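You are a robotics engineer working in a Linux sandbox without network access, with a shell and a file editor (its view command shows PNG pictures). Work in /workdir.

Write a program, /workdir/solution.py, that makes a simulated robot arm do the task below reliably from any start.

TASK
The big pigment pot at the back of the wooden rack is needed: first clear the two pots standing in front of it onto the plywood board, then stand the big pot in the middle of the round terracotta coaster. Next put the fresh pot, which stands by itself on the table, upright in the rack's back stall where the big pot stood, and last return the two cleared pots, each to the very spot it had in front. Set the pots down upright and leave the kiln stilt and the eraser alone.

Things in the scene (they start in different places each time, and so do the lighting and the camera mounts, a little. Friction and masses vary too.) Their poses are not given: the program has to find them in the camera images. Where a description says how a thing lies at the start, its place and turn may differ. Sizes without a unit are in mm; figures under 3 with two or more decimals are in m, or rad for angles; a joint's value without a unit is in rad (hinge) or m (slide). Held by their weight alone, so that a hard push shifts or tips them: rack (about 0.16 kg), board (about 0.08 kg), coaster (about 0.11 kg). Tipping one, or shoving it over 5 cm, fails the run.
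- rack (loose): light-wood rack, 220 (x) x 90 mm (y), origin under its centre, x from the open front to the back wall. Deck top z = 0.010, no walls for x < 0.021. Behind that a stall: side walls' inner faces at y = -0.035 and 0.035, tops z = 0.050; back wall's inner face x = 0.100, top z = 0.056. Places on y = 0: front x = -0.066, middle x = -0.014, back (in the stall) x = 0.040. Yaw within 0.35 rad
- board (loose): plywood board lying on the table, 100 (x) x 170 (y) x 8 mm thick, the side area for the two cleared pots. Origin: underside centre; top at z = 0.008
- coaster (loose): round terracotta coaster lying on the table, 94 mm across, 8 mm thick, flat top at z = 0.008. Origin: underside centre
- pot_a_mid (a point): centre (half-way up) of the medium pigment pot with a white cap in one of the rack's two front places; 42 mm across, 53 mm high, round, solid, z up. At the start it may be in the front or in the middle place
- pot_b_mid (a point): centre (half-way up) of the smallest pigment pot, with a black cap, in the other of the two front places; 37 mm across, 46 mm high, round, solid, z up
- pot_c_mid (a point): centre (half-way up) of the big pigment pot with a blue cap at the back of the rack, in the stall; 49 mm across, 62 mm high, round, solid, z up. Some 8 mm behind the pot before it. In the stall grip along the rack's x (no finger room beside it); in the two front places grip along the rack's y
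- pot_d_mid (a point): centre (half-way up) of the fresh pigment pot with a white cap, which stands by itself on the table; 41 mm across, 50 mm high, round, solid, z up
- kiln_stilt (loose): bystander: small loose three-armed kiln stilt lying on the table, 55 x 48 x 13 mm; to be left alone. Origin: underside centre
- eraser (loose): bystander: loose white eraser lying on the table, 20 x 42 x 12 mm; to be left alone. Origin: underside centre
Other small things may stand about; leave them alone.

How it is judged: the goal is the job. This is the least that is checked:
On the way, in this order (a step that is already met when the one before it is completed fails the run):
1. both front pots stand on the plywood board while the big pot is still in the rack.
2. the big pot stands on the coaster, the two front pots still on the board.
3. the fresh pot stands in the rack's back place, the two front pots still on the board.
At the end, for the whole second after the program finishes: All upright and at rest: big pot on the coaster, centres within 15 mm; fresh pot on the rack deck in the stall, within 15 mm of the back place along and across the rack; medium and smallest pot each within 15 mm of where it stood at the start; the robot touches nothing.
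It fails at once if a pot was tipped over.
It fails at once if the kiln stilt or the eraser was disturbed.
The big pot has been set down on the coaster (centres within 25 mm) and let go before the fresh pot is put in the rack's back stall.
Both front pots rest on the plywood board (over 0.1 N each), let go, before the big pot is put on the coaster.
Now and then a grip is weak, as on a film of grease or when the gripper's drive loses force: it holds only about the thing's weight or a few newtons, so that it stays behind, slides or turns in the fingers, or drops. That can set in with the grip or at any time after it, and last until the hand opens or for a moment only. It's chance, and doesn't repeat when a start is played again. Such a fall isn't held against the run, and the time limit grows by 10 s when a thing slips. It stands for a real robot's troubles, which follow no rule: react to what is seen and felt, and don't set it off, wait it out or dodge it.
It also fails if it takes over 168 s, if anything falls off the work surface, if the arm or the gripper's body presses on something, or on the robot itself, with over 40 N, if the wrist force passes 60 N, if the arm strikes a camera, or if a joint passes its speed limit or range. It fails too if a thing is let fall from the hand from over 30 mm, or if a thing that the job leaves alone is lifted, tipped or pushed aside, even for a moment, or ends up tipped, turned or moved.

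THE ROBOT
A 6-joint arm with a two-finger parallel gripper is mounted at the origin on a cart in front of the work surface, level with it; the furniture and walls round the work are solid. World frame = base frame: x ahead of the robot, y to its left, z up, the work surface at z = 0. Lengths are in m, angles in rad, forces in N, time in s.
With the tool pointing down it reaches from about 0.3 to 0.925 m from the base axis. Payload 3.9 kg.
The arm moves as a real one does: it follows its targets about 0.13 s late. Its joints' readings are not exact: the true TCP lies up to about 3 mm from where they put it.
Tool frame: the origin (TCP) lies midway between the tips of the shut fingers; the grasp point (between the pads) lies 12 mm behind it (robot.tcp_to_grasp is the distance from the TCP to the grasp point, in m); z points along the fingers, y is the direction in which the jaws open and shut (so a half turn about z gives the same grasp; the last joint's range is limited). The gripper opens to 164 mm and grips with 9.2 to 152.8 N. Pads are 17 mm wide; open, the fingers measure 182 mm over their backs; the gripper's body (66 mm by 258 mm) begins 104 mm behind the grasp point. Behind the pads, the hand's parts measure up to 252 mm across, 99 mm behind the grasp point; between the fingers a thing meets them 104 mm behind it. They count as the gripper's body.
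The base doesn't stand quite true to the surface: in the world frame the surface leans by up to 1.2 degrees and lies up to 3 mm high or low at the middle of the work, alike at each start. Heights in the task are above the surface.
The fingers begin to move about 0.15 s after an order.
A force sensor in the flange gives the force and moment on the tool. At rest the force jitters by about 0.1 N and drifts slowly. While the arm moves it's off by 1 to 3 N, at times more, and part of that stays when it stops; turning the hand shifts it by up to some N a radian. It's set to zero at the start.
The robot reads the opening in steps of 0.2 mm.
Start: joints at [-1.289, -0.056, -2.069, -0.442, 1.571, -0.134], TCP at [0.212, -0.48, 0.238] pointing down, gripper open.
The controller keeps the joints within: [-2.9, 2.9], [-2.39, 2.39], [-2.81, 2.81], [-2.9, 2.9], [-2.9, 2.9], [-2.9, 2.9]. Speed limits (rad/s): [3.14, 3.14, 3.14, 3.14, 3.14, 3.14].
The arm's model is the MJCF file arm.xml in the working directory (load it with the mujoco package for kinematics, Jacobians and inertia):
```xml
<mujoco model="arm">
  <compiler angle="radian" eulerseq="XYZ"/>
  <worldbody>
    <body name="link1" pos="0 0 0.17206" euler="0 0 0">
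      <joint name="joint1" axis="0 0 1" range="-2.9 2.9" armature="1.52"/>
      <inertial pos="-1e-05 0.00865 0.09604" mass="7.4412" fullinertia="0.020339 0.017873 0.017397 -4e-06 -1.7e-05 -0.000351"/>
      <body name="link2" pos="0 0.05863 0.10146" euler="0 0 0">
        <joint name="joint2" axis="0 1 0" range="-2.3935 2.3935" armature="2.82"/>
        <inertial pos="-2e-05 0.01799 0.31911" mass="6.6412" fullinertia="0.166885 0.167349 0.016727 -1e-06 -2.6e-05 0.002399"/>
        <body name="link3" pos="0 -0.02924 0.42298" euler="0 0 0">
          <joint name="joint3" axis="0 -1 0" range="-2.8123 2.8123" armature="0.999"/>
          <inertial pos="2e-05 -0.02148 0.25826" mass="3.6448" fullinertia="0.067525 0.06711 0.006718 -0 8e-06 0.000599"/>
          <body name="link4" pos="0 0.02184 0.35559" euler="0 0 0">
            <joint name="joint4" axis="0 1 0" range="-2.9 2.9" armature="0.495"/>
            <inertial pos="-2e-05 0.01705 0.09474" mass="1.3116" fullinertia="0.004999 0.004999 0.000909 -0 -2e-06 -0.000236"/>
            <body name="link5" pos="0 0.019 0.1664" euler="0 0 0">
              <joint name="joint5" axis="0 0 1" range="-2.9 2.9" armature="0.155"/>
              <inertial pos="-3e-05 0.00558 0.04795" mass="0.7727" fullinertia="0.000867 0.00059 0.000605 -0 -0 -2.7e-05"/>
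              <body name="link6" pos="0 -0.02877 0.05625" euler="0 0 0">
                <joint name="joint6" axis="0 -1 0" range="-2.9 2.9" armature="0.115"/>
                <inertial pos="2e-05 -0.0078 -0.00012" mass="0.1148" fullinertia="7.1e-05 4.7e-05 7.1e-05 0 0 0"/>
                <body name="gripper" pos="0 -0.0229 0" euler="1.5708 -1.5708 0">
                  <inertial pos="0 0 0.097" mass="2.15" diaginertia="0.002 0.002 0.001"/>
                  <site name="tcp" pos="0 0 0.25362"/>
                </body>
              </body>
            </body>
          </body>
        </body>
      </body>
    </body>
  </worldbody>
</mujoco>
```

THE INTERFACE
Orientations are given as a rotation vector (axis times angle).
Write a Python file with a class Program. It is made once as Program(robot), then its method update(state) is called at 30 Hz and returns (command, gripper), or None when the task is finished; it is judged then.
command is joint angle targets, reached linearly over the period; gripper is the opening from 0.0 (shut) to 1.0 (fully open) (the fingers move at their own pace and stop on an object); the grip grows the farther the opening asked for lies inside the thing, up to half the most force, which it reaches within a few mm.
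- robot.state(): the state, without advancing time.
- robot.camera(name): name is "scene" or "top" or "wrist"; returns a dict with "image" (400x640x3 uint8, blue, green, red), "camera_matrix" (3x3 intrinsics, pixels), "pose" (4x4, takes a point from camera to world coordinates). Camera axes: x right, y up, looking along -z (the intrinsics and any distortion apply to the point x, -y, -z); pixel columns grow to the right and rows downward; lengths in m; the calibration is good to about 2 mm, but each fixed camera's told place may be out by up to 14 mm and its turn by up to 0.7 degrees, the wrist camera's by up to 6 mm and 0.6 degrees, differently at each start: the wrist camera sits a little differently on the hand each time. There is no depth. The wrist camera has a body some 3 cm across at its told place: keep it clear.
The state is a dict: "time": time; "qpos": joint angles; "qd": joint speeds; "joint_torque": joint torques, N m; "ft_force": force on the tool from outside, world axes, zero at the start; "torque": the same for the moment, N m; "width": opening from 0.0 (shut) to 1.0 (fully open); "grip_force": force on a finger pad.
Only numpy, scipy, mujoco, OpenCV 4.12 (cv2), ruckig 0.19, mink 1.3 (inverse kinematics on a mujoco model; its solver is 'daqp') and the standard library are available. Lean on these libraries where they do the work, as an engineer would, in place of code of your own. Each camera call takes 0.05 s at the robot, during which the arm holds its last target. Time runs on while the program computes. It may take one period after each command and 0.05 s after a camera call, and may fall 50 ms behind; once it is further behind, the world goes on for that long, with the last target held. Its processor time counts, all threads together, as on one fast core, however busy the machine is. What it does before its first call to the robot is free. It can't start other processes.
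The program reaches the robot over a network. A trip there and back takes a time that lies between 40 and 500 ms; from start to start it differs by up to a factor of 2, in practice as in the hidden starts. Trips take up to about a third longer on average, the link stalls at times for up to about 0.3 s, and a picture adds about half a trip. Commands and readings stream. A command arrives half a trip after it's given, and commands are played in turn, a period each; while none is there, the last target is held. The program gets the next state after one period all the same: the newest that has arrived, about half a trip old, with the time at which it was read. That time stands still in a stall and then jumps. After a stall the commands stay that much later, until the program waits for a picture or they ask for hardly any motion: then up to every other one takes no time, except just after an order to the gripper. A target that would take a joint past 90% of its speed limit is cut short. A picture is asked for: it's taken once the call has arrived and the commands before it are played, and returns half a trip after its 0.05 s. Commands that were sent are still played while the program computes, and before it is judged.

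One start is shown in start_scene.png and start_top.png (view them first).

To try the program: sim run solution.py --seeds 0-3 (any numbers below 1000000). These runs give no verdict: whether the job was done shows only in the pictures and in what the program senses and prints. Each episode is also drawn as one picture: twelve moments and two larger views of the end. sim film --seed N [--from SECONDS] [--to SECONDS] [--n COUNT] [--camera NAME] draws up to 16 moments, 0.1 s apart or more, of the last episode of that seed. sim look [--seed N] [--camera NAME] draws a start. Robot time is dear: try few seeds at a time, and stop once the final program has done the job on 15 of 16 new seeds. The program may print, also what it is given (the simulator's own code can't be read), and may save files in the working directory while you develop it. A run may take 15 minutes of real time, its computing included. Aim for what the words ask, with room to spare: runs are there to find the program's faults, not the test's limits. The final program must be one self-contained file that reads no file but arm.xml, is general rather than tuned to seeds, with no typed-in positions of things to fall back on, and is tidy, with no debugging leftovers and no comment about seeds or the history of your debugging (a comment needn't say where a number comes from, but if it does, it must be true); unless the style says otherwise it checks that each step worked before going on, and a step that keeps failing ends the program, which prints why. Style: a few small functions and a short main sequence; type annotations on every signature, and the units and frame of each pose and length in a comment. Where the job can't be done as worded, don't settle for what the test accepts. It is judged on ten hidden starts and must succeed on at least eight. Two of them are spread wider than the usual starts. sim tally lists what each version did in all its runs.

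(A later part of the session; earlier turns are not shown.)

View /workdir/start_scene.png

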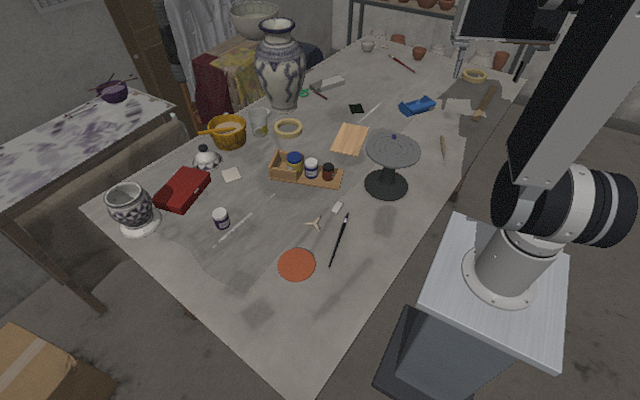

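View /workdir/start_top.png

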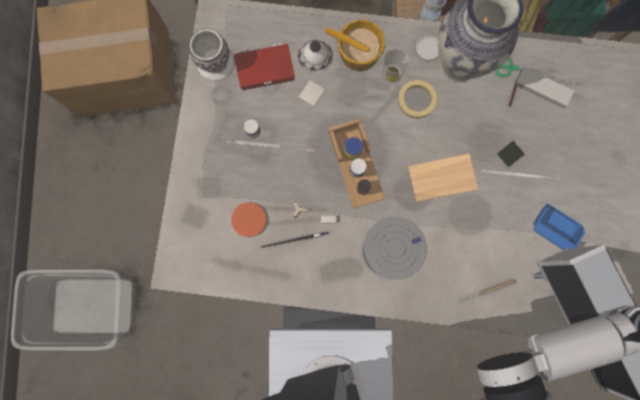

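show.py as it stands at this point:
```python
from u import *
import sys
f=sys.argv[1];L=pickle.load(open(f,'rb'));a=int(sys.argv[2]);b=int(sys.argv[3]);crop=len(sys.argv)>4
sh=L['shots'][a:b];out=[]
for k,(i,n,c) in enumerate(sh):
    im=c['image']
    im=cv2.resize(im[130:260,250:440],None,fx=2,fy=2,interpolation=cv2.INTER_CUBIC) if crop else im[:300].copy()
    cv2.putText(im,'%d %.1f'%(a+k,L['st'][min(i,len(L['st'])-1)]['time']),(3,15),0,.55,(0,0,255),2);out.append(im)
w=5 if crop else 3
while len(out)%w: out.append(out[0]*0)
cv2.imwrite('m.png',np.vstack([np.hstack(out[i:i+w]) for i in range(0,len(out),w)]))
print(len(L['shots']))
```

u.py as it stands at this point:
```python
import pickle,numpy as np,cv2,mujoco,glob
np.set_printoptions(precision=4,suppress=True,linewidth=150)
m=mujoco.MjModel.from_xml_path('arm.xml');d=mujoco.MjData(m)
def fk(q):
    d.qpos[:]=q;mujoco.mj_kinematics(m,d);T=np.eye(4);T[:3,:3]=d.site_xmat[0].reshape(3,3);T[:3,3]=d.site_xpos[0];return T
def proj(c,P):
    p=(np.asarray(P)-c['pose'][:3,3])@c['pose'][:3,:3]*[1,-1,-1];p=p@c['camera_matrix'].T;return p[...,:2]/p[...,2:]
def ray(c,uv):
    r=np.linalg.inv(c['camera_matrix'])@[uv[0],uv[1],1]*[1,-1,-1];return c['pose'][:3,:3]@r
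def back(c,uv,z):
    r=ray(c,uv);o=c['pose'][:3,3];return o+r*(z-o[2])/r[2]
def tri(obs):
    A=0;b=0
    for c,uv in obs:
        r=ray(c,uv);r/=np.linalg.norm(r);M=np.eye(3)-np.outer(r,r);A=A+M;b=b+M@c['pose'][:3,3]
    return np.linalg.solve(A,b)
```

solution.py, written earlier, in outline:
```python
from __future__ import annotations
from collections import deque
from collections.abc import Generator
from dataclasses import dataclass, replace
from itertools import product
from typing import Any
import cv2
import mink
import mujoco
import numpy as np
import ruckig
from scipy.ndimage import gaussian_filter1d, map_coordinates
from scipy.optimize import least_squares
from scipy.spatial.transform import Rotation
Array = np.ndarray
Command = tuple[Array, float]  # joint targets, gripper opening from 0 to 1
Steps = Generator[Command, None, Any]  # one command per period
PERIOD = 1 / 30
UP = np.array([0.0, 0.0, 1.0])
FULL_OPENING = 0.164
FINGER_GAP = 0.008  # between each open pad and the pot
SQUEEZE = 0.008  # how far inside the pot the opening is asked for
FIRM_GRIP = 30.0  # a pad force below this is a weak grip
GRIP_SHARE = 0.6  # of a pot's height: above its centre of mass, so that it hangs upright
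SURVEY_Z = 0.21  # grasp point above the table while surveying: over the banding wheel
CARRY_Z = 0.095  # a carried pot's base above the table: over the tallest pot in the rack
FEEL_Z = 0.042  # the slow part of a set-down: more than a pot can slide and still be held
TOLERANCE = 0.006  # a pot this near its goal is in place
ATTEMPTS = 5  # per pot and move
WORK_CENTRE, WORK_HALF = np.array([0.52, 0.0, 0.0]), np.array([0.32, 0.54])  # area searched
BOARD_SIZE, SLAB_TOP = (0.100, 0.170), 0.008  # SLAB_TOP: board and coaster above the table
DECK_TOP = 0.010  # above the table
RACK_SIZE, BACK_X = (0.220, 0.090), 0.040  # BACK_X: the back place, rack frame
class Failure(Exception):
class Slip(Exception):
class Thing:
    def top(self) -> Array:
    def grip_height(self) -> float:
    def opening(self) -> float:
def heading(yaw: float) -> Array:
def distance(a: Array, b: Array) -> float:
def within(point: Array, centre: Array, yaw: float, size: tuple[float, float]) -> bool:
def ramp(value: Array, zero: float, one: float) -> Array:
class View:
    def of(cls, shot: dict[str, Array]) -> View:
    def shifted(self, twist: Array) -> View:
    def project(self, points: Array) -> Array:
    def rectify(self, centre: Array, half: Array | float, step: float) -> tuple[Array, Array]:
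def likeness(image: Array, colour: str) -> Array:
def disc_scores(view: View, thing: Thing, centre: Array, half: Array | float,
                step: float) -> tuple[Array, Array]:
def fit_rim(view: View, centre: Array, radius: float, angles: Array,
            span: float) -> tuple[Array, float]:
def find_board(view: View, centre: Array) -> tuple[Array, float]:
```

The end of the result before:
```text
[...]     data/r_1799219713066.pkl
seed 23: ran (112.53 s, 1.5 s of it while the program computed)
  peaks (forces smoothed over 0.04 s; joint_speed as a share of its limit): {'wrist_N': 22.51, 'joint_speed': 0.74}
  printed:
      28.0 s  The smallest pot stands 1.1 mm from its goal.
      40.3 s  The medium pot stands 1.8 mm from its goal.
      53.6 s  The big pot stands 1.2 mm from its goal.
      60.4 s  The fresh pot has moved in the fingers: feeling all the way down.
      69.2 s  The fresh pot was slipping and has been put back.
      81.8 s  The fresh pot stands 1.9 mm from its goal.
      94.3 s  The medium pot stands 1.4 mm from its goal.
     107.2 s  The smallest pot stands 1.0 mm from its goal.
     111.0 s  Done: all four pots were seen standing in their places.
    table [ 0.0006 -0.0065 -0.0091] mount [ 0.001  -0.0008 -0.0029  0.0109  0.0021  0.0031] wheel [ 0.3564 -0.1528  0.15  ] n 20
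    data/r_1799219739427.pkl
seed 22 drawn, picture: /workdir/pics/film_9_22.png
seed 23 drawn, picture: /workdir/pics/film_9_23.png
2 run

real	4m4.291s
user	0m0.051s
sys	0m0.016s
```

```bash
cd /workdir; python show.py data/r_1799219739427.pkl 22 37 c; cat > tr.py <<'E'
from u import *
import sys
L=pickle.load(open(sys.argv[1],'rb'));a,b=map(float,sys.argv[2:4]);k=int(sys.argv[4])
for s in L['st'][::k]:
  if a<s['time']<b: print('%.2f'%s['time'],s['pose'],'z %.4f open %.4f w %.4f g %.1f'%(fk(s['qpos'])[2,3]+.0115,s['open'],s['width']*.164,s['grip_force']),np.round(s['ft_force'],1))
E
python tr.py data/r_1799219739427.pkl 57 69 4
```

View /workdir/m.png

View /workdir/pics/film_9_22.png

```text
44
57.03 [ 0.6261 -0.3406  0.0605 -0.4982  0.    ] z 0.1054 open 0.0570 w 0.0570 g 0.0 [-0.8  2.1  1.1]
57.17 [ 0.6261 -0.3406  0.0391 -0.4982  0.    ] z 0.0780 open 0.0570 w 0.0570 g 0.0 [-1.8  1.8  0. ]
57.30 [ 0.6261 -0.3406  0.033  -0.4982  0.    ] z 0.0539 open 0.0570 w 0.0570 g 0.0 [-2.1  3.4 -0.9]
57.38 [ 0.6261 -0.3406  0.033  -0.4982  0.    ] z 0.0427 open 0.0570 w 0.0570 g 0.0 [-1.9  2.6 -2.1]
57.57 [ 0.6261 -0.3406  0.033  -0.4982  0.    ] z 0.0337 open 0.0570 w 0.0570 g 0.0 [-2.1  2.8 -0.1]
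57.71 [ 0.6261 -0.3406  0.033  -0.4982  0.    ] z 0.0335 open 0.0330 w 0.0570 g 0.0 [-2.4  3.2 -0.1]
57.83 [ 0.6261 -0.3406  0.033  -0.4982  0.    ] z 0.0334 open 0.0330 w 0.0570 g 0.0 [-2.1  2.9  0.2]
57.98 [ 0.6261 -0.3406  0.033  -0.4982  0.    ] z 0.0332 open 0.0330 w 0.0421 g 0.0 [-2.6  2.9  0.3]
58.11 [ 0.6261 -0.3406  0.033  -0.4982  0.    ] z 0.0331 open 0.0330 w 0.0384 g 76.4 [-2.2  3.4  1. ]
58.41 [ 0.6261 -0.3406  0.0343 -0.4982  0.    ] z 0.0331 open 0.0330 w 0.0388 g 10.1 [-2.3  3.3  1.7]
58.54 [ 0.6261 -0.3406  0.0482 -0.4982  0.    ] z 0.0331 open 0.0330 w 0.0388 g 10.1 [-2.   3.3  1. ]
58.67 [ 0.6261 -0.3406  0.0738 -0.4982  0.    ] z 0.0365 open 0.0330 w 0.0388 g 10.1 [-2.7  3.3 -3.6]
58.81 [ 0.6261 -0.3406  0.1005 -0.4982  0.    ] z 0.0560 open 0.0330 w 0.0388 g 10.1 [-2.2  3.  -0.9]
58.93 [ 0.6261 -0.3406  0.1219 -0.4982  0.    ] z 0.0804 open 0.0330 w 0.0388 g 10.1 [-2.7  2.5 -1.1]
59.01 [ 0.6261 -0.3406  0.1279 -0.4982  0.    ] z 0.0952 open 0.0330 w 0.0388 g 10.1 [-3.1  3.  -0.1]
59.20 [ 0.6261 -0.3406  0.128  -0.4982  0.    ] z 0.1220 open 0.0330 w 0.0388 g 10.1 [-1.1  2.6  0.8]
59.33 [ 0.6261 -0.3406  0.128  -0.4982  0.    ] z 0.1260 open 0.0330 w 0.0388 g 10.1 [-2.3  2.9 -0.7]
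59.62 [ 0.6261 -0.3406  0.1266 -0.4982  0.    ] z 0.1275 open 0.0330 w 0.0388 g 10.1 [-2.4  3.  -1.2]
59.75 [ 0.6261 -0.3406  0.113  -0.4982  0.    ] z 0.1276 open 0.0330 w 0.0388 g 10.1 [-2.6  3.3 -1.3]
59.88 [ 0.6261 -0.3406  0.0903 -0.4982  0.    ] z 0.1234 open 0.0330 w 0.0388 g 10.1 [-2.1  3.2  2. ]
60.02 [ 0.6261 -0.3406  0.0764 -0.4982  0.    ] z 0.1042 open 0.0330 w 0.0388 g 10.1 [-1.5  2.6 -0.1]
60.15 [ 0.6261 -0.3406  0.075  -0.4982  0.    ] z 0.0845 open 0.0330 w 0.0388 g 10.1 [-1.9  2.6 -2. ]
60.28 [ 0.6261 -0.3406  0.075  -0.4982  0.    ] z 0.0765 open 0.0330 w 0.0388 g 10.1 [-1.8  3.2 -1.9]
60.58 [ 0.6261 -0.3406  0.0744 -0.4982  0.    ] z 0.0754 open 0.0330 w 0.0388 g 10.1 [-2.2  3.2 -0.4]
60.71 [ 0.6261 -0.3406  0.0735 -0.4982  0.    ] z 0.0752 open 0.0330 w 0.0388 g 10.1 [-2.4  2.9  0.1]
60.83 [ 0.6261 -0.3406  0.0726 -0.4982  0.    ] z 0.0743 open 0.0330 w 0.0388 g 10.1 [-2.1  3.3 -0.2]
60.98 [ 0.6261 -0.3406  0.0716 -0.4982  0.    ] z 0.0732 open 0.0330 w 0.0388 g 10.1 [-2.4  2.7  0.1]
61.10 [ 0.6261 -0.3406  0.0707 -0.4982  0.    ] z 0.0723 open 0.0330 w 0.0388 g 10.1 [-1.8  3.  -0.4]
61.24 [ 0.6261 -0.3406  0.0698 -0.4982  0.    ] z 0.0713 open 0.0330 w 0.0388 g 10.1 [-2.2  2.8 -0.5]
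61.38 [ 0.6261 -0.3406  0.0688 -0.4982  0.    ] z 0.0704 open 0.0330 w 0.0388 g 10.1 [-1.8  2.9 -0.7]
61.51 [ 0.6261 -0.3406  0.0679 -0.4982  0.    ] z 0.0694 open 0.0330 w 0.0388 g 10.1 [-1.9  3.  -0.6]
61.63 [ 0.6261 -0.3406  0.067  -0.4982  0.    ] z 0.0686 open 0.0330 w 0.0388 g 10.1 [-2.1  3.2 -0.5]
61.77 [ 0.6261 -0.3406  0.066  -0.4982  0.    ] z 0.0676 open 0.0330 w 0.0388 g 10.1 [-1.7  2.8 -0.2]
61.90 [ 0.6261 -0.3406  0.0651 -0.4982  0.    ] z 0.0667 open 0.0330 w 0.0388 g 10.1 [-2.2  3.  -0.6]
62.04 [ 0.6261 -0.3406  0.0642 -0.4982  0.    ] z 0.0657 open 0.0330 w 0.0388 g 10.1 [-2.1  3.1 -0.2]
62.17 [ 0.6261 -0.3406  0.0632 -0.4982  0.    ] z 0.0647 open 0.0330 w 0.0388 g 10.1 [-2.3  3.5 -0.7]
62.31 [ 0.6261 -0.3406  0.0623 -0.4982  0.    ] z 0.0638 open 0.0330 w 0.0388 g 10.1 [-2.1  3.  -1. ]
62.44 [ 0.6261 -0.3406  0.0614 -0.4982  0.    ] z 0.0629 open 0.0330 w 0.0388 g 10.1 [-2.1  2.6 -0.6]
62.58 [ 0.6261 -0.3406  0.0604 -0.4982  0.    ] z 0.0620 open 0.0330 w 0.0388 g 10.1 [-1.9  3.  -0.5]
62.71 [ 0.6261 -0.3406  0.0595 -0.4982  0.    ] z 0.0611 open 0.0330 w 0.0388 g 10.1 [-1.9  3.1 -0.9]
62.84 [ 0.6261 -0.3406  0.0586 -0.4982  0.    ] z 0.0601 open 0.0330 w 0.0388 g 10.1 [-2.   2.7 -0.8]
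62.98 [ 0.6261 -0.3406  0.0576 -0.4982  0.    ] z 0.0592 open 0.0330 w 0.0388 g 10.1 [-2.1  2.7 -0.3]
63.10 [ 0.6261 -0.3406  0.0567 -0.4982  0.    ] z 0.0583 open 0.0330 w 0.0388 g 10.1 [-2.2  3.3 -1. ]
63.23 [ 0.6261 -0.3406  0.0558 -0.4982  0.    ] z 0.0574 open 0.0330 w 0.0388 g 10.1 [-2.   3.1 -1. ]
63.38 [ 0.6261 -0.3406  0.0548 -0.4982  0.    ] z 0.0564 open 0.0330 w 0.0388 g 10.1 [-2.3  3.2 -0.1]
63.51 [ 0.6261 -0.3406  0.0539 -0.4982  0.    ] z 0.0555 open 0.0330 w 0.0388 g 10.1 [-2.3  2.9 -0.6]
63.64 [ 0.6261 -0.3406  0.053  -0.4982  0.    ] z 0.0546 open 0.0330 w 0.0388 g 10.1 [-2.3  2.9 -1. ]
63.77 [ 0.6261 -0.3406  0.052  -0.4982  0.    ] z 0.0536 open 0.0330 w 0.0388 g 10.1 [-1.9  2.7 -0.3]
63.91 [ 0.6261 -0.3406  0.0511 -0.4982  0.    ] z 0.0527 open 0.0330 w 0.0388 g 10.1 [-2.3  2.7 -0.8]
64.04 [ 0.6261 -0.3406  0.0502 -0.4982  0.    ] z 0.0518 open 0.0330 w 0.0388 g 10.1 [-2.   3.2 -0.6]
64.17 [ 0.6261 -0.3406  0.0492 -0.4982  0.    ] z 0.0508 open 0.0330 w 0.0388 g 10.1 [-1.9  2.8 -0.2]
64.31 [ 0.6261 -0.3406  0.0483 -0.4982  0.    ] z 0.0499 open 0.0330 w 0.0388 g 10.1 [-2.2  3.3 -0.7]
64.43 [ 0.6261 -0.3406  0.0474 -0.4982  0.    ] z 0.0490 open 0.0330 w 0.0388 g 10.1 [-2.2  3.1  0.1]
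64.57 [ 0.6261 -0.3406  0.0464 -0.4982  0.    ] z 0.0481 open 0.0330 w 0.0388 g 10.1 [-2.   3.4 -0.3]
64.70 [ 0.6261 -0.3406  0.0455 -0.4982  0.    ] z 0.0472 open 0.0330 w 0.0388 g 10.1 [-1.8  3.3 -0.4]
64.84 [ 0.6261 -0.3406  0.0446 -0.4982  0.    ] z 0.0462 open 0.0330 w 0.0388 g 10.1 [-1.6  3.5 -0.6]
64.97 [ 0.6261 -0.3406  0.0436 -0.4982  0.    ] z 0.0452 open 0.0330 w 0.0388 g 10.1 [-2.2  3.1 -0.6]
65.10 [ 0.6261 -0.3406  0.0427 -0.4982  0.    ] z 0.0443 open 0.0330 w 0.0388 g 10.1 [-2.1  2.7 -0.6]
65.24 [ 0.6261 -0.3406  0.0418 -0.4982  0.    ] z 0.0433 open 0.0330 w 0.0388 g 10.1 [-2.4  3.1 -0.7]
65.38 [ 0.6261 -0.3406  0.0408 -0.4982  0.    ] z 0.0425 open 0.0330 w 0.0388 g 10.1 [-2.   3.3 -0.4]
65.50 [ 0.6261 -0.3406  0.0399 -0.4982  0.    ] z 0.0416 open 0.0330 w 0.0388 g 10.1 [-1.5  3.2 -0.8]
65.64 [ 0.6261 -0.3406  0.039  -0.4982  0.    ] z 0.0406 open 0.0330 w 0.0388 g 10.1 [-2.   3.6 -0.9]
65.78 [ 0.6261 -0.3406  0.038  -0.4982  0.    ] z 0.0397 open 0.0330 w 0.0388 g 10.1 [-2.   2.7 -0.5]
65.91 [ 0.6261 -0.3406  0.0371 -0.4982  0.    ] z 0.0387 open 0.0330 w 0.0388 g 10.1 [-2.2  2.8 -0.4]
66.04 [ 0.6261 -0.3406  0.0362 -0.4982  0.    ] z 0.0377 open 0.0330 w 0.0388 g 10.1 [-2.4  2.7 -0.6]
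66.17 [ 0.6261 -0.3406  0.0352 -0.4982  0.    ] z 0.0368 open 0.0330 w 0.0388 g 10.1 [-2.3  3.7 -0. ]
66.30 [ 0.6261 -0.3406  0.0343 -0.4982  0.    ] z 0.0362 open 0.0330 w 0.0388 g 10.1 [-2.2  3.5  1.6]
66.43 [ 0.6261 -0.3406  0.0334 -0.4982  0.    ] z 0.0353 open 0.0330 w 0.0388 g 10.1 [-1.8  3.9  1.6]
66.56 [ 0.6261 -0.3406  0.0324 -0.4982  0.    ] z 0.0343 open 0.0330 w 0.0388 g 10.1 [-1.7  3.4  1.6]
66.71 [ 0.6261 -0.3406  0.0315 -0.4982  0.    ] z 0.0332 open 0.0330 w 0.0388 g 10.1 [-2.   3.4  1.7]
66.83 [ 0.6261 -0.3406  0.0306 -0.4982  0.    ] z 0.0323 open 0.0330 w 0.0388 g 10.1 [-2.   3.   1.3]
66.97 [ 0.6261 -0.3406  0.0296 -0.4982  0.    ] z 0.0313 open 0.0330 w 0.0388 g 10.1 [-2.1  3.   1.3]
67.10 [ 0.6261 -0.3406  0.0287 -0.4982  0.    ] z 0.0303 open 0.0330 w 0.0388 g 10.1 [-1.9  3.   1.1]
67.24 [ 0.6261 -0.3406  0.0278 -0.4982  0.    ] z 0.0294 open 0.0330 w 0.0390 g 10.1 [-2.   3.3  1. ]
67.38 [ 0.6261 -0.3406  0.0268 -0.4982  0.    ] z 0.0284 open 0.0330 w 0.0390 g 10.1 [-1.9  2.9  0.9]
67.51 [ 0.6261 -0.3406  0.0259 -0.4982  0.    ] z 0.0275 open 0.0330 w 0.0390 g 10.1 [-2.1  3.   1.7]
67.56 [ 0.6261 -0.3406  0.025  -0.4982  0.    ] z 0.0272 open 0.0330 w 0.0390 g 10.1 [-2.   3.3  1.3]
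67.77 [ 0.6261 -0.3406  0.025  -0.4982  0.    ] z 0.0260 open 0.0330 w 0.0390 g 10.1 [-1.7  2.9  1.4]
67.91 [ 0.6261 -0.3406  0.025  -0.4982  0.    ] z 0.0257 open 0.0570 w 0.0390 g 10.1 [-1.6  3.3  1.5]
68.04 [ 0.6261 -0.3406  0.025  -0.4982  0.    ] z 0.0251 open 0.0570 w 0.0390 g 10.1 [-1.9  3.1  1.1]
68.17 [ 0.6261 -0.3406  0.025  -0.4982  0.    ] z 0.0250 open 0.0570 w 0.0401 g 0.0 [-2.1  3.5 -0.2]
68.30 [ 0.6261 -0.3406  0.025  -0.4982  0.    ] z 0.0248 open 0.0570 w 0.0537 g 0.0 [-2.3  3.4  0. ]
68.44 [ 0.6261 -0.3406  0.025  -0.4982  0.    ] z 0.0248 open 0.0570 w 0.0568 g 0.0 [-2.1  3.2 -0.2]
68.57 [ 0.6261 -0.3406  0.0263 -0.4982  0.    ] z 0.0248 open 0.0570 w 0.0570 g 0.0 [-2.4  3.2 -0.4]
68.71 [ 0.6261 -0.3406  0.0402 -0.4982  0.    ] z 0.0248 open 0.0570 w 0.0570 g 0.0 [-2.   3.4 -0.4]
68.83 [ 0.6261 -0.3406  0.0698 -0.4982  0.    ] z 0.0269 open 0.0570 w 0.0570 g 0.0 [-2.5  3.1 -1.6]
68.97 [ 0.6261 -0.3406  0.1022 -0.4982  0.    ] z 0.0445 open 0.0570 w 0.0570 g 0.0 [-1.8  2.9 -2.7]
```

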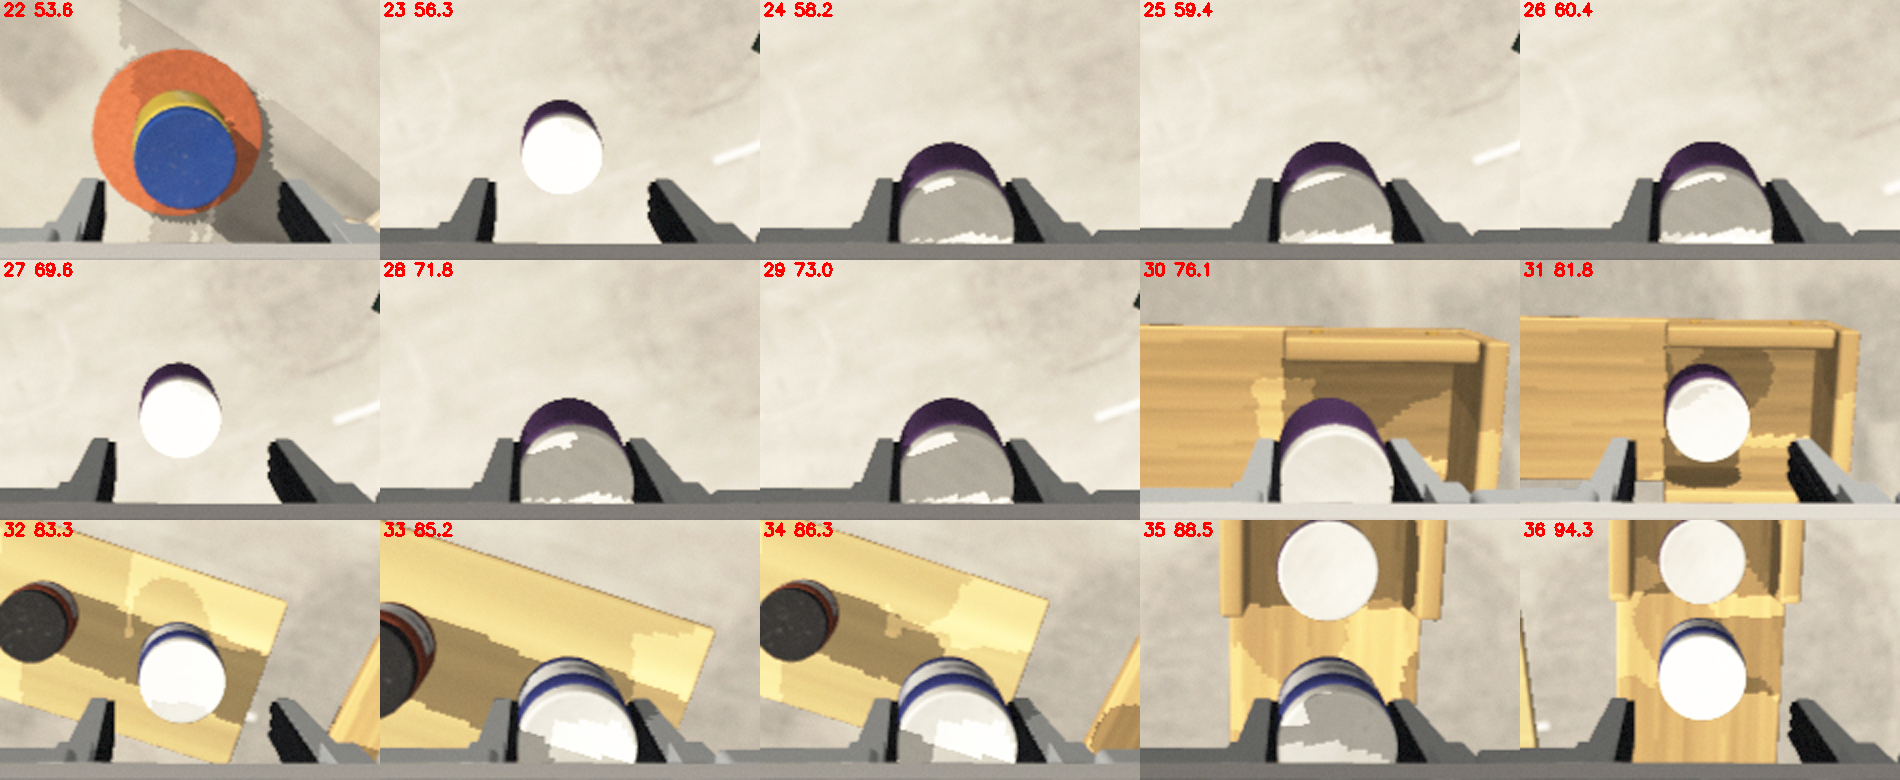

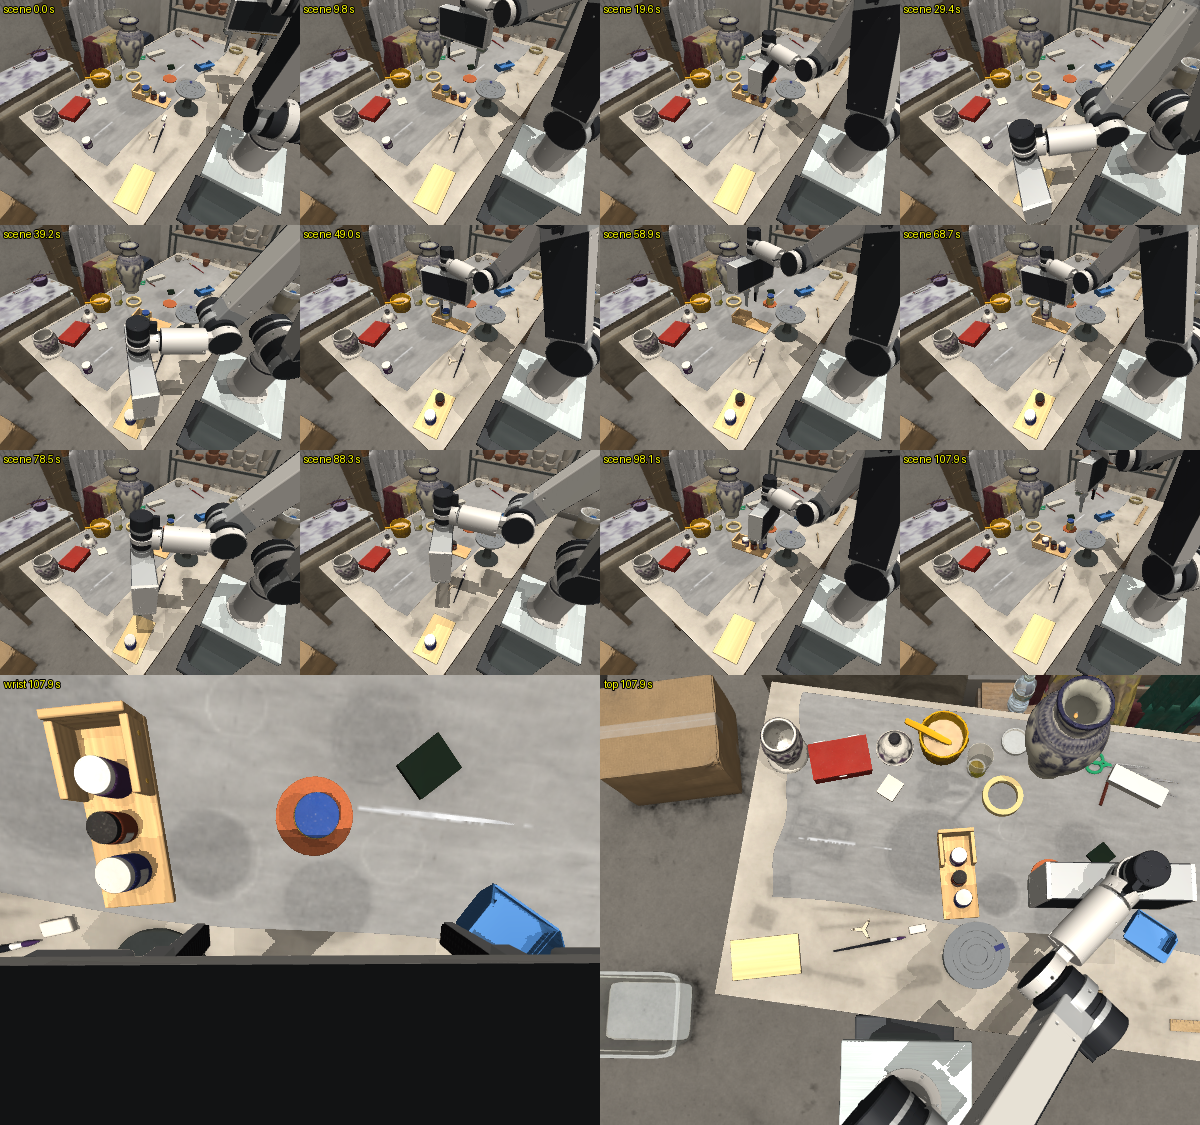

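```bash
cd /workdir; cat > touch.py <<'E'
from u import *
import sys
for f in sys.argv[1:]:
    L=pickle.load(open(f,'rb'));st=L['st'];o=[]
    F=np.array([s['ft_force'] for s in st]);z=np.array([s['pose'][2] for s in st]);op=np.array([s['open'] for s in st])
    for i in np.where((np.diff(op)>.01)&(op[:-1]<.05))[0]:
        js=[j for j,_,_ in L['shots'] if j<=i];j=js[-1];nom=z[j-1]-.042;base=np.median(F[j:j+15,2]);k=j+np.argmax(F[j:i+10,2]-base>1.8)
        o.append('%+.1fmm %.0fN (%.2f,%.2f)'%(1000*(fk(st[k]['qpos'])[2,3]+.0115-nom),(F[j:i+15,2]-base).max(),*st[k]['pose'][:2]))
    n=np.linalg.norm(F,axis=1);print(f[-10:],L['table'],o,'peak %.0f at %.1f'%(n.max(),st[n.argmax()]['time']))
E
python touch.py data/r_1799219713066.pkl data/r_1799219739427.pkl
cat > t5.py <<'E'
from u import *
import solution as S,sys
for f in sys.argv[1:]:
    L=pickle.load(open(f,'rb'));sh=L['shots'];sc=S.Scene();tv=S.View.of(sh[0][2])
    for t in sc.things: sc.locate_from_above(tv,t)
    for k in range(1,8): sc.add_view(S.View.of(sh[k][2]))
    print(sc.table,sc.mount)
    for t,v,px in sc.sightings:
        k=[i for i in range(1,8) if np.allclose(sh[i][2]['pose'],v.pose)][0]
        w=v.shifted(sc.mount);print(k,t.name,np.round(w.project(t.top)-px,2),np.round(px),'%.2f'%S.disc_scores(w,t,t.top,.005,max(.0012,t.disc_radius/30))[0].max())
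    print([round(1000*(t.base[2]-sc.over_table(t.base,sc.start_height(t))[2]),1) for t in sc.things])
E
python t5.py data/r_1799219713066.pkl data/r_1799219739427.pkl
```

```text
713066.pkl [-0.0004 -0.0059 -0.0072] ['+2.2mm 15N (0.35,0.39)', '+2.2mm 24N (0.35,0.31)', '+0.9mm 12N (0.56,-0.36)', '-0.0mm 11N (0.60,-0.12)', '-1.7mm 14N (0.55,-0.13)', '-1.7mm 21N (0.50,-0.13)'] peak 24 at 42.6
739427.pkl [ 0.0006 -0.0065 -0.0091] ['+0.4mm 12N (0.67,0.17)', '+0.5mm 20N (0.66,0.09)', '+2.9mm 23N (0.45,0.27)', '+3.6mm 2N (0.63,-0.34)', '+0.7mm 20N (0.70,-0.06)', '-0.1mm 19N (0.65,-0.05)', '-0.0mm 14N (0.60,-0.04)'] peak 27 at 80.2
[-0.0004 -0.0059 -0.0072] [ 0.001   0.0005  0.0022 -0.0007  0.0016 -0.0062]
1 big pot [-0.04  0.1 ] [119.  72.] 0.91
1 smallest pot [-0.01  0.05] [135. 124.] 0.84
1 medium pot [ 0.05 -0.11] [144. 169.] 0.85
1 coaster [-0.18 -0.08] [333. 113.] 0.93
2 big pot [-0.28 -0.25] [276.  72.] 0.93
2 smallest pot [-0.34  0.16] [280. 123.] 0.88
2 medium pot [-0.19  0.09] [288. 169.] 0.85
2 coaster [0.18 0.1 ] [463. 113.] 0.93
3 big pot [0.2 0.1] [115. 147.] 0.91
3 smallest pot [-0.32 -0.1 ] [170. 145.] 0.76
3 medium pot [0.03 0.15] [211. 137.] 0.79
3 banding wheel [0.08 0.23] [336. 118.] 0.81
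4 big pot [-0.07 -0.37] [297. 124.] 0.95
4 smallest pot [ 0.31 -0.48] [344. 124.] 0.96
4 medium pot [-0.22 -0.06] [391. 115.] 0.88
4 banding wheel [ 0.21 -1.16] [576.  89.] 0.50
5 big pot [0.21 0.35] [378. 110.] 0.95
5 smallest pot [ 0.11 -0.  ] [328. 112.] 0.96
5 medium pot [0.01 0.42] [283. 119.] 0.88
5 banding wheel [ 0.5  -0.25] [115. 141.] 0.78
6 big pot [-0.1   0.23] [567. 148.] 0.92
6 smallest pot [-0.17 -0.13] [551. 192.] 0.83
6 medium pot [-0.07  0.22] [556. 235.] 0.55
6 fresh pot [-0.1   0.04] [189. 115.] 0.77
7 fresh pot [ 0.1  -0.03] [332. 114.] 0.83
[np.float64(0.2), np.float64(-0.1), np.float64(0.1), np.float64(-0.1), np.float64(-0.1), np.float64(-1.0)]
[ 0.0006 -0.0065 -0.0091] [ 0.001  -0.0008 -0.0029  0.0109  0.0021  0.0031]
1 big pot [-0.22 -0.19] [67. 41.] 0.91
1 smallest pot [ 0.17 -0.32] [ 68. 138.] 0.84
1 medium pot [-0.06 -0.08] [69. 93.] 0.90
1 fresh pot [ 0.08 -0.05] [330. 115.] 0.67
2 big pot [0.22 0.26] [228.  41.] 0.94
2 smallest pot [-0.   -0.17] [214. 139.] 0.90
2 medium pot [0.01 0.1 ] [222.  93.] 0.95
2 fresh pot [-0.08  0.04] [478. 115.] 0.84
3 big pot [0.2  0.23] [ 44. 203.] 0.91
3 smallest pot [-0.05  0.03] [140. 222.] 0.80
3 medium pot [0.04 0.4 ] [ 95. 211.] 0.87
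3 banding wheel [-0.  0.] [342. 124.] 0.65
4 big pot [-0.04 -0.14] [300. 118.] 0.94
4 smallest pot [ 0.21 -0.02] [389. 142.] 0.92
4 medium pot [-0.21 -0.08] [347. 130.] 0.92
5 big pot [0.16 0.06] [376. 120.] 0.96
5 smallest pot [-0.31 -0.15] [286.  96.] 0.93
5 medium pot [-0.14  0.23] [329. 108.] 0.93
6 coaster [ 0.05 -0.08] [198. 121.] 0.95
7 coaster [-0.05  0.07] [328. 121.] 0.92
[np.float64(-0.0), np.float64(0.0), np.float64(-0.1), np.float64(0.1), np.float64(0.0), np.float64(0.0)]
```

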